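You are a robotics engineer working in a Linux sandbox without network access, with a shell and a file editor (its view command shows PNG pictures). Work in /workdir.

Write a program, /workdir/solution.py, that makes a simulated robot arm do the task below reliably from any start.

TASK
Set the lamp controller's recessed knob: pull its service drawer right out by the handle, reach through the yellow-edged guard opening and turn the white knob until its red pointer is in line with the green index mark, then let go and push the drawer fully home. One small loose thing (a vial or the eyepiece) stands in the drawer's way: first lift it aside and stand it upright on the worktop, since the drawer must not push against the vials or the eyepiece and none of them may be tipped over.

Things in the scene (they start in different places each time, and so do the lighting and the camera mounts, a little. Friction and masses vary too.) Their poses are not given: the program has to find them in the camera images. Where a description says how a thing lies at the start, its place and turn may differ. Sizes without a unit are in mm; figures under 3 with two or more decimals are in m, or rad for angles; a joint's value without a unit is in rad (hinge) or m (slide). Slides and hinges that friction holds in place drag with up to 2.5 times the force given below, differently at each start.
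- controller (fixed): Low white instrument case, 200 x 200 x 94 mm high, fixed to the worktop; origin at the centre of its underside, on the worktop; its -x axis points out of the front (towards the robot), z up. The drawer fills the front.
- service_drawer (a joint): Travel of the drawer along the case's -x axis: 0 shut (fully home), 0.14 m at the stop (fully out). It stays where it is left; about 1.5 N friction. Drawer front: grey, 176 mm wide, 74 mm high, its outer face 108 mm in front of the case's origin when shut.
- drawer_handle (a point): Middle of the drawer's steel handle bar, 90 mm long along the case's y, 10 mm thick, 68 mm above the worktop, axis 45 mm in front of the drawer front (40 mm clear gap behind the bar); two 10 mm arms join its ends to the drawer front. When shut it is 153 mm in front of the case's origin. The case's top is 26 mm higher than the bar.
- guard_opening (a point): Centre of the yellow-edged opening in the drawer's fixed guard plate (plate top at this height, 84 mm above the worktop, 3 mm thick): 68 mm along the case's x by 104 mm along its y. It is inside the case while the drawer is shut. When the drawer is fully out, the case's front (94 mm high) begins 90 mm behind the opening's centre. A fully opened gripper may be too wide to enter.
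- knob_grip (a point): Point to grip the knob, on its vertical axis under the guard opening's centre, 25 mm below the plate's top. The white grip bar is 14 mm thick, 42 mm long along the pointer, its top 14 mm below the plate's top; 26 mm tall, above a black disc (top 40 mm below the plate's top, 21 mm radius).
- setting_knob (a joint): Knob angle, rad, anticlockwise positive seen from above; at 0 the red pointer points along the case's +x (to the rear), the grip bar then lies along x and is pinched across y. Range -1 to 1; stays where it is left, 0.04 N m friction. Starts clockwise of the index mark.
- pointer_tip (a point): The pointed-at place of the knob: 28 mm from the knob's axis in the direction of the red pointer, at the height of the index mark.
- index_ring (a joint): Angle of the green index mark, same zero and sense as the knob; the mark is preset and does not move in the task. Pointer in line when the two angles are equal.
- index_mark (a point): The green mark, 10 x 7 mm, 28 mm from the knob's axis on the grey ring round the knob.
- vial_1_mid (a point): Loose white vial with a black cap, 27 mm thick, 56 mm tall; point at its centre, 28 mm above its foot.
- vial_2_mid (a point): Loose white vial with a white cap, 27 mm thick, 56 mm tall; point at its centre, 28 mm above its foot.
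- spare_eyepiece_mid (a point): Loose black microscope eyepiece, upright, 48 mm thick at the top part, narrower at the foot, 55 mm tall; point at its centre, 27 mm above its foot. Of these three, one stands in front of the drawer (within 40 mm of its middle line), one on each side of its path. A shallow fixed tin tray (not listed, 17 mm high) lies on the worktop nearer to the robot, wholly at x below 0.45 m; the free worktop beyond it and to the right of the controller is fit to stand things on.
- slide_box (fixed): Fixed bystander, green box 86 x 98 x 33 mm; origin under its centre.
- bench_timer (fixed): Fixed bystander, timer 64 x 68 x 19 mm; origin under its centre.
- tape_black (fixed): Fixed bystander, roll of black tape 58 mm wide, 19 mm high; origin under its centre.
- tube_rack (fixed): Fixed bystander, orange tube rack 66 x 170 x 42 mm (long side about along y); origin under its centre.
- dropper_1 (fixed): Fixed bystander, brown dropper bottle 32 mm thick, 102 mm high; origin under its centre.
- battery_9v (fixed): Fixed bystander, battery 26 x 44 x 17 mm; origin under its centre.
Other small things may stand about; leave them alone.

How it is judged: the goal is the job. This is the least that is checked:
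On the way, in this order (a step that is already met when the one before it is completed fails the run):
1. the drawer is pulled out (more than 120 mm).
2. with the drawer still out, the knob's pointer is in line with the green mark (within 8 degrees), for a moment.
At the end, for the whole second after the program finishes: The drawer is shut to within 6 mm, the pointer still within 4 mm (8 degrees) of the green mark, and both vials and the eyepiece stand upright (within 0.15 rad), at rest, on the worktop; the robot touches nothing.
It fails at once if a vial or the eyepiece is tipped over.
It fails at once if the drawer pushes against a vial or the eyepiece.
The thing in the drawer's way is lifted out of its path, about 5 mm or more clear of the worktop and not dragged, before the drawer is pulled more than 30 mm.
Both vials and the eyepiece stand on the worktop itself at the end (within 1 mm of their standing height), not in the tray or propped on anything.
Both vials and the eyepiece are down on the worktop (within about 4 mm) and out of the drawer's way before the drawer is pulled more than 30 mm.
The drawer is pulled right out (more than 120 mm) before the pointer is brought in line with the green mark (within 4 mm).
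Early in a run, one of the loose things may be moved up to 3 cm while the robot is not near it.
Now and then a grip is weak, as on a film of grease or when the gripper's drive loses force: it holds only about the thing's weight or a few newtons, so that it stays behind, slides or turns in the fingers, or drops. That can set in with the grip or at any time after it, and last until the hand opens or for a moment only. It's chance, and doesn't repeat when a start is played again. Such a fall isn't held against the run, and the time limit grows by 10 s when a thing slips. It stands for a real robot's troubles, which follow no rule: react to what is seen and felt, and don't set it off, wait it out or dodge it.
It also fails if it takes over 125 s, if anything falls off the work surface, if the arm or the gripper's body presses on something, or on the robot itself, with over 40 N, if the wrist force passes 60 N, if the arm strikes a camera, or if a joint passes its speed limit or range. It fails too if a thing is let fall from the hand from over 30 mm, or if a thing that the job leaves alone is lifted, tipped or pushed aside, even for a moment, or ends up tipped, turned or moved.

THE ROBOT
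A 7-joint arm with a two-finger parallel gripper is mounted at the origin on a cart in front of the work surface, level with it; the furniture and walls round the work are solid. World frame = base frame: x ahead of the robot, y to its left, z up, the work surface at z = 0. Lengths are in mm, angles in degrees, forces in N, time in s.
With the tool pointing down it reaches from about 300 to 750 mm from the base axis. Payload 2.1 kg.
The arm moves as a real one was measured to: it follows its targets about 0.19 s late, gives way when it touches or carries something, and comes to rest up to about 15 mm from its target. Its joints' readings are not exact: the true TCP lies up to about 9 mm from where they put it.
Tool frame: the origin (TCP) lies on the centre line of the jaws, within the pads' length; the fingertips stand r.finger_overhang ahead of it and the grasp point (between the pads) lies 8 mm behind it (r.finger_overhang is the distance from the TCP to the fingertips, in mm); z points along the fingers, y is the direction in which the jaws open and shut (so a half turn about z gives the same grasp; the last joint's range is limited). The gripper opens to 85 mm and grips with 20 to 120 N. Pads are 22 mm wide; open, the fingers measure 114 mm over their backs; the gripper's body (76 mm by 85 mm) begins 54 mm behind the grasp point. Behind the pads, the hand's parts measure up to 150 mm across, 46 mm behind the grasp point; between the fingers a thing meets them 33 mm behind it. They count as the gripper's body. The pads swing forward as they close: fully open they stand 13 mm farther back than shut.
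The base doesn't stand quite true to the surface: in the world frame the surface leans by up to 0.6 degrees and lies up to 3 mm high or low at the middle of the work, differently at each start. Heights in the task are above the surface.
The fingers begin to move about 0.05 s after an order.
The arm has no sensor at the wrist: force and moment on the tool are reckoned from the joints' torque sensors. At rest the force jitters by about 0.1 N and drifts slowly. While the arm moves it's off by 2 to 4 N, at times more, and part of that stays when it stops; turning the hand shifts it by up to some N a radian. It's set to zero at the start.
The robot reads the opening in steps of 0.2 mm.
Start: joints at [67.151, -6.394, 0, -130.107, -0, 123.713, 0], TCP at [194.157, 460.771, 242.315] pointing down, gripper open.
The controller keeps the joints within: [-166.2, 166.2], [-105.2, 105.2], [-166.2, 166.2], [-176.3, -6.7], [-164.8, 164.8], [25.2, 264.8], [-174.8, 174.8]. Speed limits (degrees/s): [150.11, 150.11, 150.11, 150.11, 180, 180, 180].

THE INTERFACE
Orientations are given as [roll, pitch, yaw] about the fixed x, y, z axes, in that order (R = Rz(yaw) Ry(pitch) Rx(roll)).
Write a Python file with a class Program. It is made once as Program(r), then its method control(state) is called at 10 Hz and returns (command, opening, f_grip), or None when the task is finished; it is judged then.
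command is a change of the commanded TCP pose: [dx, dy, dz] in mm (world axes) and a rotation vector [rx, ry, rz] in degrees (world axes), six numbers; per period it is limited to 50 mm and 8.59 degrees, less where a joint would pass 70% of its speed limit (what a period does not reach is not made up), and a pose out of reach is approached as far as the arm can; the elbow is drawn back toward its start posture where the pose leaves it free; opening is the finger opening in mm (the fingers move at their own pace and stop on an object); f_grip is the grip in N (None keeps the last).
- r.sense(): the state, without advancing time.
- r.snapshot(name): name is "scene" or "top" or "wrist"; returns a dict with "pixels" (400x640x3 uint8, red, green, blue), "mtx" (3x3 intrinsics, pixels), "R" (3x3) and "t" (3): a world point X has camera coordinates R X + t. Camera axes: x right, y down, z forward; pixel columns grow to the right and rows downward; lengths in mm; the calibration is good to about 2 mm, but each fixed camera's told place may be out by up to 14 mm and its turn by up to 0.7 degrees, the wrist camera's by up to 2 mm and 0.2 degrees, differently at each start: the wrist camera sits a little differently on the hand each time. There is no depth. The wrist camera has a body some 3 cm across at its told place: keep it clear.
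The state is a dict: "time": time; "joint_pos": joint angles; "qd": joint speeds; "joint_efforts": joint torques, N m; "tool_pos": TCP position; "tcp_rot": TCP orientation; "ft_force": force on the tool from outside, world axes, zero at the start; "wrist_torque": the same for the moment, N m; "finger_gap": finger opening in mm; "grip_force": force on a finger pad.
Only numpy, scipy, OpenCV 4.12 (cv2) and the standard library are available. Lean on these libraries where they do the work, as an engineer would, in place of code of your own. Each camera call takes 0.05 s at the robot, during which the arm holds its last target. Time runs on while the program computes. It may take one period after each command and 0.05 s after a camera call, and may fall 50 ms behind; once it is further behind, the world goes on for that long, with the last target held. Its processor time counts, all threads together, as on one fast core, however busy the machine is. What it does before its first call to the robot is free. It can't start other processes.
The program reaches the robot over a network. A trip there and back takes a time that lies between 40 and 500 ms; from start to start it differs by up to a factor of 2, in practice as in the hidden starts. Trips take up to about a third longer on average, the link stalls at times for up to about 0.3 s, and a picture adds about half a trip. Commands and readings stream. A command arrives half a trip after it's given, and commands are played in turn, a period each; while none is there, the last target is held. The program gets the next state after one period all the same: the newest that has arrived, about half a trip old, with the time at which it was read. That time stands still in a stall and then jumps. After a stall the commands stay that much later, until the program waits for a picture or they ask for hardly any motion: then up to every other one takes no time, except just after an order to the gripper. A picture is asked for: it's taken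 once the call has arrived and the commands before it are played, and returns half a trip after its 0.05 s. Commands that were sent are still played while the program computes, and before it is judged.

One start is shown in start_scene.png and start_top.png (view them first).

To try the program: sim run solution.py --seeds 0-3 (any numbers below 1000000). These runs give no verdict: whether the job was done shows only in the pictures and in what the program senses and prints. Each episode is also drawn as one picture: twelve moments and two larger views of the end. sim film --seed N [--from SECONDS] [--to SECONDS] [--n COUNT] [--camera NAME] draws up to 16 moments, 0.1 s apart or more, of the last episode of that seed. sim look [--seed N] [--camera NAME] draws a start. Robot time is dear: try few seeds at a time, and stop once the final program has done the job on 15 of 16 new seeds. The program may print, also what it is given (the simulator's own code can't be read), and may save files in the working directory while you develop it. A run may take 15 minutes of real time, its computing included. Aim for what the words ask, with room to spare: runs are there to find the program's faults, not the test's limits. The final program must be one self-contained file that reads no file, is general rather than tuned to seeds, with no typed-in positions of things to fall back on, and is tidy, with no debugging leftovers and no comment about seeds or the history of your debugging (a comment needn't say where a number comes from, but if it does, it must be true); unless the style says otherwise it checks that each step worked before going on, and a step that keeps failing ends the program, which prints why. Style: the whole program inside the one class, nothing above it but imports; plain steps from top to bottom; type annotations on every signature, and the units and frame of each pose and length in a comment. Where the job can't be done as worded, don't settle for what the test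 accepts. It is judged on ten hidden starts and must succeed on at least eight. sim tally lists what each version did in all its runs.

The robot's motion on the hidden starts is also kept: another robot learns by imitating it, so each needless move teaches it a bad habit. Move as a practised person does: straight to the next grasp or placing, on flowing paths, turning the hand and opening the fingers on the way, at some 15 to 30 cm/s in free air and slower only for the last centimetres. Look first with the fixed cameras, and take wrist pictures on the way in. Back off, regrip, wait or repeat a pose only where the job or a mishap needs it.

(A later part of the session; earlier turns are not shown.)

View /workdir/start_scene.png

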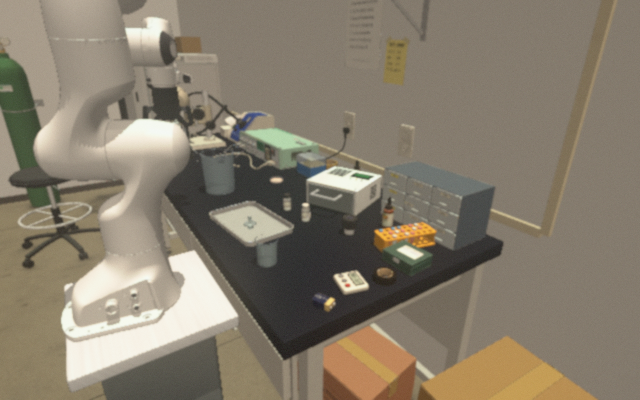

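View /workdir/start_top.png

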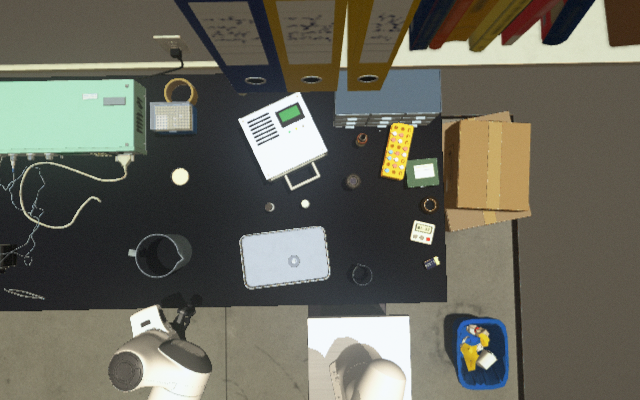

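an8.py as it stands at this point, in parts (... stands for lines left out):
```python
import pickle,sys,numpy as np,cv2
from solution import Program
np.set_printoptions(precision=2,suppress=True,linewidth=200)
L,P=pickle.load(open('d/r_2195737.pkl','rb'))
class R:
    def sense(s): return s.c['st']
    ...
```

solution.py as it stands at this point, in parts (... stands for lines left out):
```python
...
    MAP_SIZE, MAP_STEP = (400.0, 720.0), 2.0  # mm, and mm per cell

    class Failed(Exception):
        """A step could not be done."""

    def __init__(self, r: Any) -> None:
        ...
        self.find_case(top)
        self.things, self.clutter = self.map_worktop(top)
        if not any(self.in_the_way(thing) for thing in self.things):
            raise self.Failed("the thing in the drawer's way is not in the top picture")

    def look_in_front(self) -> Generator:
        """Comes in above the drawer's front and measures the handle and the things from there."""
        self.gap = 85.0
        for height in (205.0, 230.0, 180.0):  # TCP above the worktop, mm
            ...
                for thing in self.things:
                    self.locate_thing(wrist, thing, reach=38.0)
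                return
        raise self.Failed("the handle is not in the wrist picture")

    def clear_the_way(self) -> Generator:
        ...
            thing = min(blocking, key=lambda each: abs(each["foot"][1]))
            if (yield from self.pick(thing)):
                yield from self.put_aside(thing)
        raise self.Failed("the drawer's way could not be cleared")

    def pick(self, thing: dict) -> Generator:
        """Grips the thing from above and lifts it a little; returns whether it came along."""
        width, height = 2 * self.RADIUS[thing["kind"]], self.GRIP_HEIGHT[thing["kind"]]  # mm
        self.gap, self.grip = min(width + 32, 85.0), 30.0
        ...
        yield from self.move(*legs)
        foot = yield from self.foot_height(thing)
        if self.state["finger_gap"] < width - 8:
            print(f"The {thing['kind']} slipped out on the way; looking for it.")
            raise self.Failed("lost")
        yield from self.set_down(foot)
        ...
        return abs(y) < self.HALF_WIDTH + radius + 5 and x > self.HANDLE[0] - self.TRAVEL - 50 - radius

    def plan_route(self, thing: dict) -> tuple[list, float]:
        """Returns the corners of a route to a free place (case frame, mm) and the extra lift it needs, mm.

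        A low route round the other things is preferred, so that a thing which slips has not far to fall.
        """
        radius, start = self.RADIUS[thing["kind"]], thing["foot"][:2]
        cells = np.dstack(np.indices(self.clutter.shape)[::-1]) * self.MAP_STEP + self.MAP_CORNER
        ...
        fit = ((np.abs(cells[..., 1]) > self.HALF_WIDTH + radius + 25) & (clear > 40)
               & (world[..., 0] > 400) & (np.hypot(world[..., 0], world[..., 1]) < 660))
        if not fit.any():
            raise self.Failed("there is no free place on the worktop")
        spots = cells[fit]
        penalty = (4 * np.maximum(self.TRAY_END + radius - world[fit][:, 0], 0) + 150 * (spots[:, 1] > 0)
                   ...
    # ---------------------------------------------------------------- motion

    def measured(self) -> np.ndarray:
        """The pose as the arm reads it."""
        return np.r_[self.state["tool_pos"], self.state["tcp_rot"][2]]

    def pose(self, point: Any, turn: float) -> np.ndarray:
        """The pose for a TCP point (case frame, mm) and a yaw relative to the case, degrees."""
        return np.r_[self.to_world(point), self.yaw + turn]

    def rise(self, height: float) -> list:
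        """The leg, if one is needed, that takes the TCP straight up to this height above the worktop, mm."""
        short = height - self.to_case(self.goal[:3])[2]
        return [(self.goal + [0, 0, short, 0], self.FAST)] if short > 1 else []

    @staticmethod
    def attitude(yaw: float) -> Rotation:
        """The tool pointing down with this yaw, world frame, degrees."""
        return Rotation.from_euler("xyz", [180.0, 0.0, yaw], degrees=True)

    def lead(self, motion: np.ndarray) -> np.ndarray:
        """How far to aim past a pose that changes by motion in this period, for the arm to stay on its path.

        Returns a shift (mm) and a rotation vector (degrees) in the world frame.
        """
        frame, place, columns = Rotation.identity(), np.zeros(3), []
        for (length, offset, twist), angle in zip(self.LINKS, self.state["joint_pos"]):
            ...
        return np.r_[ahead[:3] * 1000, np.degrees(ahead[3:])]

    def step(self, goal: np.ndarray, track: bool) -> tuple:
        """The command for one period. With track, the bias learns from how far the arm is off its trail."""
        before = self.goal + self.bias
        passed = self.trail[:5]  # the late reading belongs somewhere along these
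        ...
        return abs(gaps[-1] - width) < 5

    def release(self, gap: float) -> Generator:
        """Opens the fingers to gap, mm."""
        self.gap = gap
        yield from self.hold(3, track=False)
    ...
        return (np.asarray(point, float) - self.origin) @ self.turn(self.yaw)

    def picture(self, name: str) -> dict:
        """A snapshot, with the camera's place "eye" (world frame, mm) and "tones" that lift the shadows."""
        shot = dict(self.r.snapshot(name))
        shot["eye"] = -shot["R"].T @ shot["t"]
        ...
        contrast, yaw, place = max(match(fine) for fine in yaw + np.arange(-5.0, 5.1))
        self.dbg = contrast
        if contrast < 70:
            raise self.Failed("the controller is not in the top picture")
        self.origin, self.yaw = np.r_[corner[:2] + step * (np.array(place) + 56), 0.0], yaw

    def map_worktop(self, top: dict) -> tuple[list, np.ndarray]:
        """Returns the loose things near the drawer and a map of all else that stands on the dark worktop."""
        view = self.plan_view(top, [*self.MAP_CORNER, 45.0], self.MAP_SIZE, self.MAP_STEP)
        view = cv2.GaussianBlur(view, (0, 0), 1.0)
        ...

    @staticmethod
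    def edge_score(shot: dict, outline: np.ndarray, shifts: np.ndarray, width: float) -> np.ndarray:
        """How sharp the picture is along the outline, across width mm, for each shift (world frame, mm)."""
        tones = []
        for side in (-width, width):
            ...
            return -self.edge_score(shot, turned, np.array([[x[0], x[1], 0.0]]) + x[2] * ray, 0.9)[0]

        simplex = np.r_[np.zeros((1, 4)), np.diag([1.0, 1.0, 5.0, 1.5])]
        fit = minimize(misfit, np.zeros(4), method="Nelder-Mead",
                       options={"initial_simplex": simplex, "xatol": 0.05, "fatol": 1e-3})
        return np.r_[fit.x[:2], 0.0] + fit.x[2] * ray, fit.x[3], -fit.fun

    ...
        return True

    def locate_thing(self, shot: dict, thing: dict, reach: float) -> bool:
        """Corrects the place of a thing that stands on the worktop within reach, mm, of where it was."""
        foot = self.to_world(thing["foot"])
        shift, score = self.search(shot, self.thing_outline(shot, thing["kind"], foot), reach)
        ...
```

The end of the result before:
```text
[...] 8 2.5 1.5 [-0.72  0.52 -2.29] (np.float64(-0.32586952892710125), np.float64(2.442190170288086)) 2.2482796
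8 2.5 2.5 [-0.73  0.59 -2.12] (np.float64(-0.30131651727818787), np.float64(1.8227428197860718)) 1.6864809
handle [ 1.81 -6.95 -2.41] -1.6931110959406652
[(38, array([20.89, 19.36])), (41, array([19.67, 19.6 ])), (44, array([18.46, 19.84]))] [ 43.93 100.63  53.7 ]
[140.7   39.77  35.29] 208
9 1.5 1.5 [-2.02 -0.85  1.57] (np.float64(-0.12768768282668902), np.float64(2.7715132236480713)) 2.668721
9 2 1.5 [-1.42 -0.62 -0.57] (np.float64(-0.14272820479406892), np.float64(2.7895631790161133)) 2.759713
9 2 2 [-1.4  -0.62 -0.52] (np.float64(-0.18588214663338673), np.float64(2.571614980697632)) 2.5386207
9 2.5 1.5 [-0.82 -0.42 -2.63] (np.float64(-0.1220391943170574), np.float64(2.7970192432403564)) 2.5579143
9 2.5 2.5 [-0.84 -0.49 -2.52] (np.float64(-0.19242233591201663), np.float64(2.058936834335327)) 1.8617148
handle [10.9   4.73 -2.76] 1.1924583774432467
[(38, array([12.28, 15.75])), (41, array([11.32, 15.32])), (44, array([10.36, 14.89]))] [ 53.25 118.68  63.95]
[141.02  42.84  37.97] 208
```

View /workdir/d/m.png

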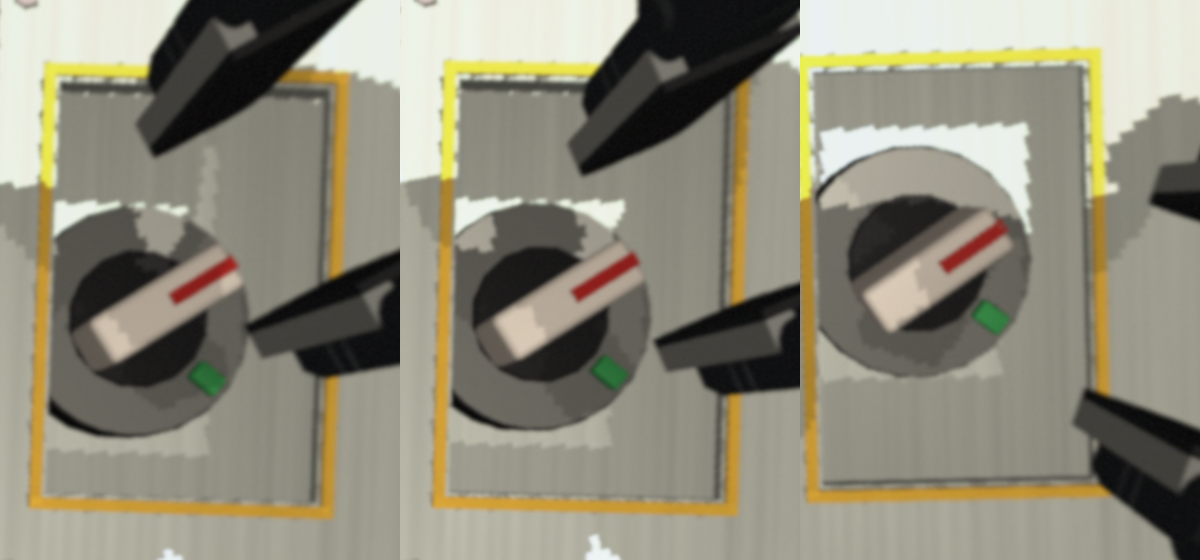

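```bash
cd /workdir; cat > solution.py <<'E'
from typing import Any, Generator, Optional

import cv2
import numpy as np
from scipy import ndimage
from scipy.optimize import minimize
from scipy.spatial.transform import Rotation


class Program:
    """Clears the drawer's way, pulls the drawer out, sets the knob and pushes the drawer home.

    Units are mm, degrees, N and s unless a comment says otherwise. "World" is the robot's base frame.
    "Case" is the controller's frame: origin under its centre, -x out of the front, z up from the worktop.
    A pose is [x, y, z, yaw] of the TCP in the world frame, with the tool pointing down.
    The steps are generators that yield one command per control period.
    """

    PERIOD = 0.1  # s
    TRIES = 4
    FAST, NEAR, SLOW = 260.0, 160.0, 70.0  # TCP speeds, mm/s
    TURN_RATE = 75.0  # degrees/s

    # The job's parts.
    HANDLE = np.array([-153.0, 0.0, 68.0])  # middle of the bar with the drawer shut, case frame, mm
    KNOB = np.array([-50.0, 0.0, 0.0])  # foot of the knob's axis with the drawer shut, case frame, mm
    PLATE_Z, POINTER_Z, MARK_Z = 84.0, 70.0, 41.0  # above the worktop, mm
    TRAVEL, HALF_WIDTH = 140.0, 88.0  # of the drawer, mm
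    RADIUS = {"vial": 13.5, "eyepiece": 24.0}  # mm
    TRAY_END = 450.0  # world x that the tray does not pass, mm

    # Handling a loose thing.
    GRIP_HEIGHT = {"vial": 32.0, "eyepiece": 36.0}  # TCP above the thing's foot, mm
    JAW_ROOM = 24.0  # opening beyond the thing's width, mm
    LIFT = 22.0  # mm

    # The map of the worktop in front of the case.
    MAP_CORNER = np.array([-440.0, -360.0])  # case frame, mm
    MAP_SIZE, MAP_STEP = (400.0, 720.0), 2.0  # mm, and mm per cell

    # The arm: modified Denavit-Hartenberg rows (mm, mm, degrees), and a spring-and-friction model of its servo,
    # rounded from a fit to its recorded motion.
    LINKS = ((0, 333, 0), (0, 0, -90), (0, 316, 90), (82.5, 0, 90), (-82.5, 384, -90), (0, 0, 90), (88, 0, 90))
    JOINT_SPRING = np.array([38.0, 26.0, 35.0, 36.0, 19.0, 28.0, 13.0])  # N m/rad
    TOOL_SPRING = np.array([200.0, 200.0, 200.0, 11.5, 11.5, 11.5])  # N/m and N m/rad
    JOINT_DAMPING = np.array([4.0, 6.1, 5.4, 7.6, 2.0, 2.8, 2.0])  # N m s/rad
    TOOL_DAMPING = np.array([12.0, 12.0, 12.0, 1.7, 1.7, 1.7])  # N s/m and N m s/rad
    FRICTION = np.array([0.6, 0.7, 0.42, 0.6, 0.38, 0.72, 0.3])  # N m
    LOAD = np.array([-0.6, 0.97, 0.2, -0.6, -0.15, 0.0, 0.08])  # steady torque that the servo leaves, N m
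    LAG = 0.17  # s

    class Failed(Exception):
        """A step could not be done."""

    def __init__(self, r: Any) -> None:
        self.r = r
        self.state = r.sense()
        self.origin, self.yaw = np.zeros(3), 0.0  # the case in the world frame, mm and degrees
        self.top_frame = (self.origin, self.yaw)  # the same as the top camera tells it
        self.mount = (np.zeros(3), np.eye(3))  # TCP (mm) and tool axes in the wrist camera's frame
        self.travel = 0.0  # how far the drawer is out, mm
        self.things: list[dict] = []  # each has a "kind" and a "foot" (case frame, mm)
        self.clutter = np.zeros((0, 0), bool)  # map of all on the worktop but the loose things
        self.goal = self.measured()  # pose that the hand should have now
        self.bias = np.zeros(4)  # learnt correction of that pose
        self.trail = np.tile(np.r_[self.goal, self.bias], (9, 1))  # the latest goals and biases, oldest first
        self.headings = np.zeros(7)  # the way each joint last moved, -1 to 1
        self.sent = (self.goal[:3], self.attitude(self.goal[3]))  # commanded place (world frame, mm) and attitude
        self.gap, self.grip = 85.0, 30.0  # ordered opening, mm, and grip, N
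        self.steps = self.job()

    def control(self, state: dict) -> Optional[tuple]:
        self.state = state
        try:
            return next(self.steps, None)
        except self.Failed as reason:
            print(f"Stopped: {reason}.")
            return None

    # ------------------------------------------------------------------ the job

    def job(self) -> Generator:
        self.survey()
        yield from self.look_in_front()
        yield from self.clear_the_way()
        wrist = yield from self.pull_drawer()
        yield from self.set_knob(wrist)
        yield from self.shut_drawer()
        print("Done: the knob is set and the drawer is home.")

    def survey(self) -> None:
        """Finds the case, the loose things and the free worktop from above, and the wrist camera's mount."""
        top = self.picture("top")
        self.origin, self.yaw = self.top_frame = self.find_case(top)
        self.things, self.clutter = self.map_worktop(top)
        if not any(self.in_the_way(thing) for thing in self.things):
            raise self.Failed("the thing in the drawer's way is not in the top picture")
        wrist = self.picture("wrist")
        tool = Rotation.from_euler("xyz", self.state["tcp_rot"], degrees=True).as_matrix()
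        self.mount = (wrist["R"] @ self.state["tool_pos"] + wrist["t"], wrist["R"] @ tool)

    def look_in_front(self) -> Generator:
        """Comes in above the drawer's front and measures the handle and the things from there."""
        for height in (205.0, 235.0, 180.0):  # TCP above the worktop, mm
            yield from self.move(*self.rise(100), (self.pose([-190, 0, height], 0), self.FAST))
            wrist = self.picture("wrist")
            if self.locate_case(wrist, self.handle_outline(wrist), self.HANDLE, reach=50.0):
                for thing in self.things:
                    self.locate_thing(wrist, thing, reach=38.0)
                return
        raise self.Failed("the handle is not in the wrist picture")

    def clear_the_way(self) -> Generator:
        """Stands aside whatever is in the drawer's way."""
        for _ in range(self.TRIES + 2):
            blocking = [thing for thing in self.things if self.in_the_way(thing)]
            if not blocking:
                return
            thing = min(blocking, key=lambda each: abs(each["foot"][1]))
            if (yield from self.pick(thing)):
                yield from self.put_aside(thing)
        raise self.Failed("the drawer's way could not be cleared")

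    def pick(self, thing: dict) -> Generator:
        """Grips the thing from above and lifts it a little; returns whether it came along."""
        width, height = 2 * self.RADIUS[thing["kind"]], self.GRIP_HEIGHT[thing["kind"]]  # mm
        self.gap, self.grip = width + self.JAW_ROOM, 30.0
        yield from self.move(*self.rise(92), (self.pose(self.grip_place(thing) + [0, 0, 92], 0), self.NEAR))
        if not self.locate_thing(self.picture("wrist"), thing, reach=36.0):
            yield from self.look_for(thing, thing["foot"], reach=70.0)
            return False
        yield from self.enter(self.pose(self.grip_place(thing) + [0, 0, 78], 0), 78 - height, slack=2.5)
        if (yield from self.close_on(width)):
            hand = Rotation.from_euler("xyz", self.state["tcp_rot"], degrees=True)
            thing["held"] = hand.inv().apply(self.to_world(thing["foot"]) - self.state["tool_pos"]) * [1, 0, 1]
            yield from self.move((self.goal + [0, 0, self.LIFT, 0], self.SLOW))
            foot = self.held_foot(self.picture("wrist"), thing)
            if self.holds(width):
                if foot[2] > self.LIFT / 2:
                    return True
                yield from self.set_down(foot[2])
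        print(f"The {thing['kind']} did not come along; gripping it again.")
        yield from self.release(width + self.JAW_ROOM)
        return False

    def put_aside(self, thing: dict) -> Generator:
        """Carries the gripped thing to a free place and stands it there."""
        width, start = 2 * self.RADIUS[thing["kind"]], thing["foot"]  # mm; case frame, mm
        route, lift = self.plan_route(thing)
        low = self.to_case(self.goal[:3])[2]  # TCP above the worktop, mm
        legs = [(self.pose([*corner, low + lift], 0), self.NEAR) for corner in route]
        if lift:
            legs = self.rise(low + lift) + legs + [(self.pose([*route[-1], low], 0), self.NEAR)]
        yield from self.move(*legs)
        foot = self.held_foot(self.picture("wrist"), thing)
        if not self.holds(width):
            print(f"The {thing['kind']} slipped out on the way; looking for it.")
            self.gap = 85.0
            end = np.r_[route[-1], 0.0]
            yield from self.look_for(thing, (start + end) / 2, reach=np.linalg.norm(end - start) / 2 + 40)
            return
        yield from self.set_down(foot[2])
        thing["foot"] = foot * [1, 1, 0]
        yield from self.release(width + self.JAW_ROOM, periods=1)
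        self.follow_things(self.picture("top"), thing)

    def look_for(self, thing: dict, middle: np.ndarray, reach: float) -> Generator:
        """Looks from higher up for a thing within reach, mm, of middle (case frame, mm)."""
        thing["foot"] = middle
        for ahead in (30.0, 70.0):  # TCP past the middle, mm
            yield from self.move(*self.rise(120), (self.pose(middle + [ahead, 0, 235], 0), self.FAST))
            if self.locate_thing(self.picture("wrist"), thing, reach):
                return
        raise self.Failed(f"the {thing['kind']} cannot be found standing upright")

    def pull_drawer(self) -> Generator:
        """Pulls the drawer to its stop and comes over the knob; returns a wrist picture from there."""
        for _ in range(self.TRIES):
            bar = self.HANDLE - [self.travel, 0, 0]  # case frame, mm
            yield from self.move(*self.rise(105), (self.pose(bar + [0, 0, 75], -90), self.FAST), gap=34.0)
            wrist = self.picture("wrist")
            shift, score = self.search(wrist, self.handle_outline(wrist), reach=20.0)
            if score < 1.0:
                raise self.Failed("the handle is not where it should be")
            self.origin = self.origin + shift
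            yield from self.enter(self.pose(bar + [0, 0, 25], -90), 25.0, slack=6.0)
            self.grip = 50.0
            if (yield from self.close_on(10.0)):
                out = self.HANDLE - [self.TRAVEL, 0, 0]  # case frame, mm
                # The arm gives way, so it aims past the stop and then eases off.
                yield from self.move((self.pose(out + [12, 0, 0], -90), self.NEAR),
                                     (self.pose(out - [14, 0, 0], -90), self.SLOW), track=False)
                yield from self.move((self.pose(out - [4, 0, 0], -90), self.NEAR), track=False)
            yield from self.release(30.0)
            over_knob = self.pose(self.KNOB + [-self.TRAVEL, 0, 145], -25)
            yield from self.move(*self.rise(120), (over_knob, self.FAST))
            wrist = self.picture("wrist")
            if self.locate_opening(wrist):
                return wrist
            self.travel = self.TRAVEL / 2
            shift, _ = self.search(wrist, self.handle_outline(wrist), reach=self.TRAVEL / 2 + 5)
            self.travel = float(np.clip(self.travel - (shift @ self.turn(self.yaw))[0], 0, self.TRAVEL))
            print(f"The drawer is only {self.travel:.0f} mm out; pulling again.")
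        raise self.Failed("the drawer did not come right out")

    def set_knob(self, wrist: dict) -> Generator:
        """Turns the pointer to the mark; the open fingers are left in the guard opening."""
        axis = self.KNOB - [self.travel, 0, 0]  # case frame, mm
        mark, pointer = self.mark_angle(wrist), self.pointer_angle(wrist)  # case frame, degrees
        if mark is None or pointer is None:
            yield from self.move((self.pose(axis + [60, 0, 160], 0), self.FAST))
            wrist = self.picture("wrist")
            mark, pointer = self.mark_angle(wrist), self.pointer_angle(wrist)
        if mark is None or pointer is None:
            raise self.Failed("the pointer and the mark are not both in the wrist picture")
        yield from self.enter(self.pose(axis + [0, 0, 108], pointer), 108 - 64, slack=4.0)
        self.grip = 40.0
        for _ in range(self.TRIES):
            if not (yield from self.close_on(14.0)):
                yield from self.release(26.0)
                yield from self.move(*self.rise(108))
                yield from self.enter(self.pose(axis + [0, 0, 108], pointer), 108 - 64, slack=2.0)
                continue
            yield from self.move((self.pose(axis + [0, 0, 64], mark), self.SLOW), track=False)
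            yield from self.hold(2)
            yield from self.release(26.0, periods=2)
            pointer = self.pointer_angle(self.picture("wrist"))
            if pointer is None:
                raise self.Failed("the pointer is not in the wrist picture after the turn")
            if abs(pointer - mark) < 3.5:
                return
            print(f"The pointer is {pointer - mark:.0f} degrees off the mark; turning again.")
            yield from self.move((self.pose(axis + [0, 0, 64], pointer), self.SLOW))
        raise self.Failed("the pointer could not be set to the mark")

    def shut_drawer(self) -> Generator:
        """Pushes the handle with the shut fingers until the drawer is home, and leaves it."""
        touch = self.HANDLE - [16, 0, 0]  # TCP with the fingers against the shut drawer's bar, case frame, mm
        start = touch - [self.travel + 16, 0, 0]
        yield from self.move(*self.rise(120), (self.pose(start + [0, 0, 52], 0), self.FAST),
                             (self.pose(start, 0), self.NEAR), (self.pose(touch - [15, 0, 0], 0), self.NEAR),
                             (self.pose(touch + [15, 0, 0], 0), self.SLOW), gap=0.0, track=False)
        for _ in range(self.TRIES):
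            yield from self.settle()
            reached = self.to_case(self.state["tool_pos"])[0]  # case frame, mm
            stopped = self.to_case(self.goal[:3])[0] - reached > 10
            if stopped and reached > touch[0] - 4:
                break
            yield from self.move((self.goal + np.r_[self.turn(self.yaw) @ [7, 0, 0], 0], self.SLOW), track=False)
        else:
            raise self.Failed(f"the drawer stopped {touch[0] - reached:.0f} mm short of home")
        yield from self.move((self.pose(touch - [18, 0, 0], 0), self.NEAR),
                             (self.pose(touch + [-22, 0, 50], 0), self.NEAR), track=False)

    # ------------------------------------------------------------------ planning

    def in_the_way(self, thing: dict) -> bool:
        """Whether the drawer, or the hand in front of it, would meet the thing."""
        x, y, _ = thing["foot"]  # case frame, mm
        radius = self.RADIUS[thing["kind"]]
        return abs(y) < self.HALF_WIDTH + radius + 4 and x > self.HANDLE[0] - self.TRAVEL - 55 - radius

    def grip_place(self, thing: dict) -> np.ndarray:
        """The point under the TCP for gripping the thing (case frame, mm): off centre if the handle is close."""
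        x, y, _ = thing["foot"]
        crowded = np.clip(x - self.HANDLE[0] + 30, 0, 7) if abs(y) < 80 else 0.0
        return np.array([x - crowded, y, 0.0])

    def plan_route(self, thing: dict) -> tuple[list, float]:
        """Returns the corners of a route to a free place (case frame, mm) and the extra lift it needs, mm.

        A low route past the other things is preferred, so that a thing which slips has not far to fall.
        """
        radius, start = self.RADIUS[thing["kind"]], thing["foot"][:2]
        cells = np.dstack(np.indices(self.clutter.shape)[::-1]) * self.MAP_STEP + self.MAP_CORNER
        world = self.to_world(np.dstack([cells, np.zeros(self.clutter.shape)]))
        handle = (np.abs(cells[..., 0] + 135) < 40) & (np.abs(cells[..., 1]) < 65)
        tray = world[..., 0] < self.TRAY_END
        # Room round the carried thing, mm: the tray passes under it, but tall clutter reaches the hand's body.
        room = np.min([ndimage.distance_transform_edt(~(self.clutter & part)) * self.MAP_STEP + extra
                       for part, extra in ((tray, 12), (handle, 0), (~tray & ~handle, -35))]
                      + [np.linalg.norm(cells - other["foot"][:2], axis=-1) - self.RADIUS[other["kind"]] - 4
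                         for other in self.things if other is not thing], axis=0) - radius

        def passable(a: np.ndarray, b: np.ndarray) -> np.ndarray:
            line = a[..., None, :] + np.linspace(0, 1, 16)[:, None] * (b - a)[..., None, :]
            index = np.rint((line - self.MAP_CORNER) / self.MAP_STEP).astype(int)
            at_start = np.abs(line - start).max(axis=-1) < 15
            return (at_start | (room[index[..., 1], index[..., 0]] > 16)).all(axis=-1)

        cells, world, clear = cells[::5, ::5], world[::5, ::5], room[::5, ::5]
        fit = ((np.abs(cells[..., 1]) > self.HALF_WIDTH + radius + 25) & (clear > 40)
               & (world[..., 0] > 400) & (np.hypot(world[..., 0], world[..., 1]) < 660))
        if not fit.any():
            raise self.Failed("there is no free place on the worktop")
        spots = cells[fit]
        # Costs are in mm of route: roomy places beyond the tray and on the right are preferred.
        penalty = (4 * np.maximum(self.TRAY_END + radius - world[fit][:, 0], 0) + 150 * (spots[:, 1] > 0)
                   - 2 * np.minimum(clear[fit], 55))
        direct = np.linalg.norm(spots - start, axis=1) + penalty
        order = np.argsort(direct)[:150]
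        spots, penalty, direct = spots[order], penalty[order], direct[order]
        bends = cells[:, ::2][np.linalg.norm(cells[:, ::2] - start, axis=-1) < 170][::2]
        bends = np.r_[[start], bends[passable(start, bends)]]
        cost = np.linalg.norm(bends - start, axis=1)[:, None] + np.linalg.norm(spots - bends[:, None], axis=2) + penalty
        cost[1:] += 15
        cost[~passable(bends[:, None], spots[None])] = np.inf
        bend, spot = np.unravel_index(cost.argmin(), cost.shape)
        if cost[bend, spot] > direct[0] + 300:
            return [spots[0]], 60.0
        return ([bends[bend], spots[spot]] if bend else [spots[spot]]), 0.0

    # ------------------------------------------------------------------ moves

    def rise(self, height: float) -> list:
        """The leg, if one is needed, that takes the TCP straight up to this height above the worktop, mm."""
        short = height - self.to_case(self.goal[:3])[2]
        return [(self.goal + [0, 0, short, 0], self.FAST)] if short > 1 else []

    def move(self, *legs: tuple, track: bool = True, gap: Optional[float] = None) -> Generator:
        """Follows legs of (pose, speed in mm/s) with rounded corners; the fingers go to gap, mm, on the way."""
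        poses, times = [self.goal], [0.0]
        for pose, speed in legs:
            change = pose - poses[-1]
            times.append(times[-1] + max(np.linalg.norm(change[:3]) / speed, abs(change[3]) / self.TURN_RATE, 0.01))
            poses.append(pose)
        clock = np.arange(-2, np.ceil(times[-1] / self.PERIOD) + 4) * self.PERIOD
        kernel = np.array([1, 2, 2, 1]) / 6
        path = [np.convolve(np.interp(clock, times, axis), kernel, "valid") for axis in np.transpose(poses)]
        for count, goal in enumerate(np.transpose(path)):
            if gap is not None and (len(legs) == 1 or count * self.PERIOD > times[1] + 0.2):
                self.gap = gap
            yield self.step(goal, track)

    def hold(self, periods: int, track: bool = False) -> Generator:
        for _ in range(periods):
            yield self.step(self.goal, track)

    def settle(self) -> Generator:
        """Holds until the readings show that the last move has ended."""
        began = self.state["time"]
        readings = []
        for _ in range(20):
            yield from self.hold(1)
            readings.append((self.state["time"], self.state["tool_pos"]))
            earlier = [place for time, place in readings if time < self.state["time"] - 0.15]
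            if earlier and self.state["time"] > began + 0.6 and np.linalg.norm(readings[-1][1] - earlier[-1]) < 1.0:
                return

    def enter(self, above: np.ndarray, depth: float, slack: float) -> Generator:
        """Goes through the pose above and straight down by depth, mm, to within slack, mm, across the jaws."""
        yield from self.move((above, self.NEAR), (above - [0, 0, depth, 0], self.SLOW))
        for _ in range(15):
            along, across, _ = (self.state["tool_pos"] - self.goal[:3]) @ self.turn(self.goal[3])
            if abs(across) < slack and abs(along) < 5:
                return
            yield from self.hold(1, track=True)

    def close_on(self, width: float) -> Generator:
        """Closes the fingers; returns whether they are at their place and on something of this width, mm."""
        self.gap = 0.0
        start, gaps = self.state["finger_gap"], []
        for _ in range(25):
            yield from self.hold(1)
            gaps.append(self.state["finger_gap"])
            if gaps[-1] < start - 3 and (self.state["grip_force"] > 12 or np.ptp(gaps[-5:]) < 0.5):
                break
        return self.holds(width) and self.state["tool_pos"][2] - self.goal[2] < 8

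    def holds(self, width: float) -> bool:
        """Whether the fingers' opening fits a thing of this width, mm."""
        return abs(self.state["finger_gap"] + 1.5 - width) < 5

    def release(self, gap: float, periods: int = 3) -> Generator:
        """Opens the fingers to gap, mm."""
        self.gap = gap
        yield from self.hold(periods)

    def set_down(self, height: float) -> Generator:
        """Lowers a gripped thing, whose foot is this height above the worktop, mm, until the worktop stops it."""
        level = self.goal - [0, 0, max(height, 0.0), 0]  # pose at which the foot should touch
        yield from self.move((level + [0, 0, min(max(height, 0.0), 6.0), 0], self.SLOW),
                             (level - [0, 0, 6, 0], 30.0), track=False)
        for _ in range(self.TRIES):
            yield from self.settle()
            if self.state["tool_pos"][2] - self.goal[2] > 3 or self.state["ft_force"][2] > 6:
                return
            yield from self.move((self.goal - [0, 0, 4, 0], 30.0), track=False)

    # ------------------------------------------------------------------ servo

    def step(self, goal: np.ndarray, track: bool) -> tuple:
        """The command for one period. With track, the bias learns from how far the arm is off its trail."""
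        before = self.goal + self.bias
        passed = self.trail[:5]  # the late reading belongs somewhere along these
        if track and np.linalg.norm(passed[-1, :4] - passed[0, :4]) < 50:
            fine = ndimage.zoom(passed, (8, 1), order=1)
            errors = fine[:, :4] - self.measured()
            nearest = (np.linalg.norm(errors, axis=1) + 0.002 * np.abs(np.arange(len(fine)) - 20)).argmin()
            if np.linalg.norm(errors[nearest]) < 10 or np.ptp(self.trail[:, :4], axis=0).max() < 1:
                self.bias = np.clip(self.bias + 0.1 * (fine[nearest, 4:] + errors[nearest] - self.bias), -10, 10)
        self.goal = goal
        self.trail = np.r_[self.trail[1:], [np.r_[goal, self.bias]]]
        aim = goal + self.bias
        lead = self.lead(aim - before)
        place, attitude = aim[:3] + lead[:3], Rotation.from_rotvec(lead[3:], degrees=True) * self.attitude(aim[3])
        command = np.r_[place - self.sent[0], (attitude * self.sent[1].inv()).as_rotvec(degrees=True)]
        command[3:] *= 8.5 / max(8.5, np.linalg.norm(command[3:]))
        self.sent = (place, Rotation.from_rotvec(command[3:], degrees=True) * self.sent[1])
        return command, self.gap, self.grip

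    def lead(self, motion: np.ndarray) -> np.ndarray:
        """How far to aim past a pose that changes by motion in this period, for the arm to stay on its path.

        Returns a shift (mm) and a rotation vector (degrees) in the world frame.
        """
        frame, place, columns = Rotation.identity(), np.zeros(3), []
        for (length, offset, twist), angle in zip(self.LINKS, self.state["joint_pos"]):
            place = place + frame.apply([length, 0, 0])
            frame = frame * Rotation.from_euler("XZ", [twist, angle], degrees=True)
            axis = frame.apply([0, 0, 1])
            place = place + offset * axis
            columns.append(np.r_[np.cross(axis, self.state["tool_pos"] - place) / 1000, axis])
        jacobian = np.transpose(columns)  # m and rad per rad
        inverse = np.linalg.pinv(jacobian)
        elbow_drift = -0.06 * np.radians(self.state["joint_pos"][2]) * (np.eye(7) - inverse @ jacobian)[:, 2]
        turns = inverse @ np.r_[motion[:3] / 1000, 0, 0, np.radians(motion[3])] + elbow_drift  # rad
        self.headings = np.clip(self.headings + np.degrees(turns) / 0.15, -1, 1)
        spring = np.diag(self.JOINT_SPRING) + jacobian.T * self.TOOL_SPRING @ jacobian
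        damping = np.diag(self.JOINT_DAMPING) + jacobian.T * self.TOOL_DAMPING @ jacobian
        speeds = turns / self.PERIOD
        torques = self.FRICTION * self.headings - self.LOAD + damping @ speeds
        ahead = jacobian @ (np.linalg.solve(spring, torques) - self.LAG * speeds)
        return np.r_[ahead[:3] * 1000, np.degrees(ahead[3:])]

    # ------------------------------------------------------------------ frames and pictures

    @staticmethod
    def turn(angle: float) -> np.ndarray:
        """The matrix of a turn about z, degrees."""
        return Rotation.from_euler("z", angle, degrees=True).as_matrix()

    @staticmethod
    def attitude(yaw: float) -> Rotation:
        """The tool pointing down with this yaw, world frame, degrees."""
        return Rotation.from_euler("xyz", [180.0, 0.0, yaw], degrees=True)

    def to_world(self, point: Any) -> np.ndarray:
        return np.asarray(point, float) @ self.turn(self.yaw).T + self.origin

    def to_case(self, point: Any) -> np.ndarray:
        return (np.asarray(point, float) - self.origin) @ self.turn(self.yaw)

    def pose(self, point: Any, turn: float) -> np.ndarray:
        """The pose for a TCP point (case frame, mm) and a yaw relative to the case, degrees."""
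        return np.r_[self.to_world(point), self.yaw + turn]

    def measured(self) -> np.ndarray:
        """The pose as the arm reads it."""
        return np.r_[self.state["tool_pos"], self.state["tcp_rot"][2]]

    def picture(self, name: str) -> dict:
        """A snapshot, with the camera's place "eye" (world frame, mm) and "tones" that lift the shadows."""
        shot = dict(self.r.snapshot(name))
        shot["eye"] = -shot["R"].T @ shot["t"]
        shot["tones"] = cv2.GaussianBlur(np.sqrt(shot["pixels"].astype(np.float32)), (0, 0), 0.7)
        self.trail[:] = self.trail[-1]
        self.state = self.r.sense()
        return shot

    def plan_view(self, shot: dict, frame: tuple, corner: Any, size: tuple, step: float) -> np.ndarray:
        """The level plane from corner (mm) in frame (world origin, yaw), at step mm per cell; columns along x."""
        axes = self.turn(frame[1])
        first = shot["R"] @ (frame[0] + axes @ corner) + shot["t"]
        homography = shot["mtx"] @ np.c_[shot["R"] @ axes[:, :2] * step, first]
        return cv2.warpPerspective(shot["pixels"], homography, (int(size[0] / step), int(size[1] / step)),
                                   flags=cv2.WARP_INVERSE_MAP | cv2.INTER_LINEAR)

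    # ------------------------------------------------------------------ the top camera

    def find_case(self, top: dict) -> tuple[np.ndarray, float]:
        """Matches the white lid and the handle; returns the case's origin (world frame, mm) and yaw, degrees."""
        corner, step, half = np.array([300.0, -450.0, 94.0]), 3.0, 56  # world frame, mm; mm per cell; cells
        view = self.plan_view(top, (np.zeros(3), 0.0), corner, (750, 1150), step)
        view = np.minimum(view.min(axis=2), 180).astype(np.float32)
        cells = np.dstack(np.meshgrid(*[np.arange(-half, half + 1) * step] * 2))

        def match(yaw: float) -> tuple:
            x, y = np.moveaxis(cells @ self.turn(yaw)[:2, :2], -1, 0)  # case frame, mm
            y = np.abs(y)
            white = ((np.abs(x) < 101) & (y < 101)) | ((x < 0) & (x > -157) & (y < 49) & ((x < -147) | (y > 39)))
            rim = (x < 125) & (x > -168) & (y < 125)
            model = cv2.GaussianBlur(np.where(rim, white - white[rim].mean(), 0).astype(np.float32), (0, 0), 0.7)
            _, score, _, cell = cv2.minMaxLoc(cv2.matchTemplate(view, model, cv2.TM_CCORR))
            return score / model[model > 0].sum(), yaw, tuple(corner[:2] + step * (np.array(cell) + half))

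        _, yaw, centre = max(match(rough) for rough in np.arange(-42.0, 45.0, 6.0))
        bearing = np.degrees(np.arctan2(centre[1], centre[0]))
        yaw = bearing + (yaw - bearing + 45) % 90 - 45  # the front is the side towards the robot
        contrast, yaw, centre = max(match(fine) for fine in yaw + np.arange(-5.0, 5.1))
        if contrast < 60:
            raise self.Failed("the controller is not in the top picture")
        return np.r_[centre, 0.0], yaw

    def map_worktop(self, top: dict) -> tuple[list, np.ndarray]:
        """Returns the loose things near the drawer and a map of all else that stands on the dark worktop."""
        view = self.plan_view(top, self.top_frame, np.r_[self.MAP_CORNER, 45.0], self.MAP_SIZE, self.MAP_STEP)
        view = cv2.GaussianBlur(view, (0, 0), 1.0)
        red = view[..., 0]
        usual = np.median(red[red < 90])
        worktop = np.maximum(cv2.medianBlur(np.where(red < 1.7 * usual, red, usual).astype(np.uint8), 61), usual)
        raised = ndimage.binary_opening(red > worktop * 1.2 + 6, np.ones((2, 2))) | (view.max(axis=2) > 100)
        labels, _ = ndimage.label(raised)
        things = []
        for label, box in enumerate(ndimage.find_objects(labels), 1):
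            cells = np.argwhere(labels[box] == label)[:, ::-1] + [box[1].start, box[0].start]
            centre, sides, _ = cv2.minAreaRect(cells.astype(np.float32))
            x, y = self.MAP_CORNER + self.MAP_STEP * np.array(centre)  # case frame, mm
            narrow, wide = (np.sort(sides) + 1) * self.MAP_STEP  # mm
            if 22 < narrow and wide < 60 and -290 < x < -105 and abs(y) < 185:
                things.append({"kind": "vial", "foot": np.array([x, y, 0.0]), "width": narrow})
                raised[labels == label] = False
        widest = max(things, key=lambda each: each["width"], default=None)
        if widest and (widest["width"] > 38 or len(things) == 3):
            widest["kind"] = "eyepiece"
        return things, raised

    def follow_things(self, top: dict, placed: dict) -> None:
        """Notes any loose thing, other than the one just placed, that the top camera sees at a new place."""
        seen = self.map_worktop(top)[0]
        for thing in self.things:
            apart = [np.linalg.norm(each["foot"] - thing["foot"]) for each in seen]  # mm
            if thing is not placed and seen and 9 < min(apart) < 42:
                thing["foot"] = seen[np.argmin(apart)]["foot"]

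    # ------------------------------------------------------------------ the wrist camera
    # An outline has rows of [point (world frame, mm), outward normal, sign]; the sign is 1 where the inside is
    # the brighter side, and 0 where it may be either.

    @staticmethod
    def ring(centre: np.ndarray, radius: float, sign: float) -> np.ndarray:
        """The outline of a level circle."""
        angles = np.linspace(0, 2 * np.pi, 24, endpoint=False)
        normals = np.c_[np.cos(angles), np.sin(angles), np.zeros(24)]
        return np.c_[centre + radius * normals, normals, np.full(24, sign)]

    @staticmethod
    def rod(shot: dict, a: np.ndarray, b: np.ndarray, radius: float, count: int) -> np.ndarray:
        """The outline of both flanks of a bright cylinder from a to b, as the camera sees them."""
        axis = np.linspace(a, b, count)
        normals = np.cross(b - a, axis - shot["eye"])
        normals /= np.linalg.norm(normals, axis=1, keepdims=True)
        return np.concatenate([np.c_[axis + radius * side, side, np.ones(count)] for side in (normals, -normals)])

    def thing_outline(self, shot: dict, kind: str, foot: np.ndarray) -> np.ndarray:
        """The outline of an upright thing with its foot at this point, world frame, mm."""
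        up = np.array([0.0, 0.0, 1.0])
        if kind == "eyepiece":  # lens, top face and widest rim
            return np.r_[self.ring(foot + 53.7 * up, 11.5, 1), self.ring(foot + 55 * up, 19.0, 0),
                         self.ring(foot + 50 * up, 23.7, 0)]
        arcs = np.r_[self.ring(foot, 11.8, 1), self.ring(foot + 46 * up, 10.7, 0)]  # foot and cap's lower rim
        return np.r_[self.ring(foot + 55.5 * up, 10.7, 0), arcs[arcs[:, 3:6] @ (shot["eye"] - foot) > 0],
                     self.rod(shot, foot + 4 * up, foot + 36 * up, 12.9, 6)]

    def handle_outline(self, shot: dict) -> np.ndarray:
        """The outline of the bar and its two arms."""
        bar = self.HANDLE - [self.travel, 0, 0]
        rods = (([0, -36, 0], [0, 36, 0], 14), ([9, 45, 0], [34, 45, 0], 8), ([9, -45, 0], [34, -45, 0], 8))
        return np.concatenate([self.rod(shot, self.to_world(bar + a), self.to_world(bar + b), 5.0, count)
                               for a, b, count in rods])

    @staticmethod
    def edge_score(shot: dict, outline: np.ndarray, shifts: np.ndarray, width: float) -> np.ndarray:
        """How sharp the picture is along the outline, across width mm, for each shift (world frame, mm)."""
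        projection, tones = shot["mtx"] @ shot["R"], []
        for side in (-width, width):
            points = outline[:, :3] + side * outline[:, 3:6] - shot["eye"]
            seen = (points @ projection.T).astype(np.float32) + (shifts @ projection.T).astype(np.float32)[:, None]
            tones.append(cv2.remap(shot["tones"], seen[..., :2] / seen[..., 2:], None, cv2.INTER_LINEAR,
                                   borderMode=cv2.BORDER_REPLICATE))
        drop = tones[0] - tones[1]
        contrast = np.where(outline[:, 6] > 0, drop.mean(axis=-1), np.abs(drop).mean(axis=-1))
        return (np.sign(contrast) * np.log1p(np.abs(contrast) / 0.3)).mean(axis=-1)

    def search(self, shot: dict, outline: np.ndarray, reach: float, taken: tuple = ()) -> tuple[np.ndarray, float]:
        """The level shift (world frame, mm) within reach, not near a taken one, that fits best, and its score."""
        best = np.zeros(3)
        for span, step, width in ((reach, max(2.0, reach / 60), 1.6), (2.4, 0.4, 0.9)):
            grid = np.mgrid[-span:span + 0.01:step, -span:span + 0.01:step, 0:1].reshape(3, -1).T
            shifts = best + grid[np.linalg.norm(grid, axis=1) <= span]
            scores = self.edge_score(shot, outline, shifts, width)
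            for other in taken:
                scores[np.linalg.norm(shifts - other, axis=1) < 26] = 0
            best = shifts[scores.argmax()]
        return best, scores.max()

    def refine(self, shot: dict, outline: np.ndarray, centre: np.ndarray) -> tuple[np.ndarray, float]:
        """Fits the outline's place, range and yaw about centre; returns the shift (world frame, mm) and turn."""
        ray = (centre - shot["eye"]) / (centre - shot["eye"])[2]

        def misfit(x: np.ndarray) -> float:
            turn = self.turn(x[3])
            turned = np.c_[(outline[:, :3] - centre) @ turn.T + centre, outline[:, 3:6] @ turn.T, outline[:, 6]]
            return -self.edge_score(shot, turned, np.array([[x[0], x[1], 0.0]]) + x[2] * ray, 0.9)[0]

        simplex = np.r_[np.zeros((1, 4)), np.diag([1.0, 1.0, 5.0, 1.5])]
        x = minimize(misfit, np.zeros(4), method="Nelder-Mead",
                     options={"initial_simplex": simplex, "xatol": 0.05, "fatol": 1e-3}).x
        return np.r_[x[:2], 0.0] + x[2] * ray, x[3]

    def locate_case(self, shot: dict, outline: np.ndarray, point: np.ndarray, reach: float) -> bool:
        """Corrects the case's frame from the outline of a part centred on point (case frame, mm)."""
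        shift, score = self.search(shot, outline, reach)
        if score < 1.0:
            return False
        centre = self.to_world(point) + shift
        shift, turn = self.refine(shot, np.c_[outline[:, :3] + shift, outline[:, 3:]], centre)
        self.yaw += turn
        self.origin = centre + shift - self.turn(self.yaw) @ point
        return True

    def locate_opening(self, shot: dict) -> bool:
        """Measures the drawer from the opening's yellow edge; returns whether the drawer is right out."""
        centre = self.KNOB + [-self.TRAVEL, 0, self.PLATE_Z]  # case frame, mm
        corners = self.to_world(centre + np.array([[-36, -54, 0], [36, -54, 0], [36, 54, 0], [-36, 54, 0]]))
        outline = np.concatenate([self.rod(shot, 0.9 * a + 0.1 * b, 0.1 * a + 0.9 * b, 1.5, 12)
                                  for a, b in zip(corners, np.roll(corners, 1, axis=0))])
        red, green, blue = np.moveaxis(shot["tones"], -1, 0)
        yellow = dict(shot, tones=np.dstack([np.minimum(red, 1.2 * green) - blue] * 3))
        shut = self.to_world(self.HANDLE)
        if not self.locate_case(yellow, outline, centre, reach=12.0):
            return False
        # A shift along the slide is the drawer's, not the case's.
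        along = self.to_case(shut)[0] - self.HANDLE[0]
        self.origin = self.to_world([along, 0, 0])
        self.travel = self.TRAVEL + along
        return self.travel > self.TRAVEL - 10

    def locate_thing(self, shot: dict, thing: dict, reach: float) -> bool:
        """Corrects the place of a thing that stands on the worktop within reach, mm, of where it was."""
        foot = self.to_world(thing["foot"])
        others = tuple(self.to_world(other["foot"]) - foot for other in self.things if other is not thing)
        shift, score = self.search(shot, self.thing_outline(shot, thing["kind"], foot), reach, others)
        if score < {"vial": 1.4, "eyepiece": 0.8}[thing["kind"]]:
            return False
        thing["foot"] = self.to_case(foot + shift)
        return True

    def held_foot(self, shot: dict, thing: dict) -> np.ndarray:
        """Where the gripped thing's foot is (case frame, mm); it may have slid down in the fingers."""
        tool = shot["R"].T @ self.mount[1]
        foot = shot["eye"] + shot["R"].T @ self.mount[0] + tool @ thing["held"]  # world frame, mm
        shifts = np.mgrid[0:1, -3:3.1, -6:30].reshape(3, -1).T @ tool.T
        scores = self.edge_score(shot, self.thing_outline(shot, thing["kind"], foot), shifts, 0.9)
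        return self.to_case(foot + shifts[scores.argmax()])

    def patch(self, shot: dict, height: float, channel: int, ratio: float) -> np.ndarray:
        """The points (mm from the knob's axis, case axes) at this height where one colour outweighs the others."""
        corner, step = self.KNOB + [-self.travel - 40, -40, height], 0.25  # case frame, mm; mm per cell
        view = self.plan_view(shot, (self.origin, self.yaw), corner, (80, 80), step).astype(float)
        labels, count = ndimage.label(view[..., channel] > ratio * np.delete(view, channel, axis=2).max(axis=2) + 6)
        if not count:
            return np.zeros((0, 2))
        return np.argwhere(labels == 1 + np.bincount(labels.ravel())[1:].argmax())[:, ::-1] * step - 40

    def pointer_angle(self, shot: dict) -> Optional[float]:
        """The direction of the red stripe on the knob, case frame, degrees."""
        points = self.patch(shot, self.POINTER_Z, 0, 1.8)
        if len(points) < 400:
            return None
        along = np.linalg.svd(points - points.mean(axis=0), full_matrices=False)[2][0]
        x, y = along * np.sign(along[0])
        return float(np.degrees(np.arctan2(y, x)))

    def mark_angle(self, shot: dict) -> Optional[float]:
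        """The direction of the green mark from the knob's axis, case frame, degrees."""
        points = self.patch(shot, self.MARK_Z, 1, 1.3)
        if len(points) < 800:
            return None
        x, y = points.mean(axis=0)
        return float(np.degrees(np.arctan2(y, x)))
E
cat > an8.py <<'E'
import pickle,sys,numpy as np,cv2
from solution import Program
np.set_printoptions(precision=2,suppress=True,linewidth=200)
L,P=pickle.load(open('d/r_2195737.pkl','rb'))
class R:
    def sense(s): return s.c['st']
    def snapshot(s,n): return s.c
r=R(); r.c=P[0]; p=Program(r)
for i in (7,8,9):
    r.c=P[i]; s=p.picture('wrist'); p.origin=P[i]['origin'];p.yaw=P[i]['yaw']
    print(p.locate_opening(s),p.travel,p.origin,p.yaw,p.pointer_angle(s),p.mark_angle(s))
    a=p.patch(s,70,0,1.8); print(len(a),a.mean(0),np.degrees(np.arctan2(*a.mean(0)[::-1])))
    for z in (38,40,42,44):
        a=p.patch(s,z,1,1.3); print(z,len(a),a.mean(0),np.hypot(*a.mean(0)),np.degrees(np.arctan2(*a.mean(0)[::-1])))
E
python3 an8.py
```

```text
True 141.40788599023884 [718.42 244.4    2.69] 13.298617647801002 -33.385172252705274 36.819203003252596
935 [ 9.22 -5.97] -32.92451959517183
38 1162 [23.72 16.53] 28.907455541100532 34.874745275433575
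40 1151 [22.95 16.75] 28.407768965664193 36.127862528145876
42 1129 [22.14 16.98] 27.899428665279864 37.483277124878676
44 1108 [21.35 17.2 ] 27.4134437229003 38.85321111898796
True 141.5114534697727 [718.62 243.56   2.24] 13.055812534137077 -33.18739022678535 37.1808315432979
950 [ 9.2  -5.86] -32.49112398568543
38 1177 [23.67 16.77] 29.007557286159095 35.31664834444608
40 1153 [22.88 16.94] 28.46896499240968 36.51869939627307
42 1134 [22.06 17.11] 27.916005809825513 37.80882900862791
44 1111 [21.28 17.32] 27.43206624222337 39.142714876438724
True 141.44116035197777 [718.76 242.98   2.01] 13.356557245684842 -33.72412378056148 36.91674915210478
989 [ 9.5  -6.23] -33.25219879176498
38 1120 [23.49 17.39] 29.230071435800156 36.514440342109665
40 1097 [22.85 17.08] 28.527694495289495 36.7894323982365
42 1081 [22.23 16.78] 27.851191050733217 37.043076642687545
44 1063 [21.6  16.48] 27.16702200441118 37.34537490599588
```

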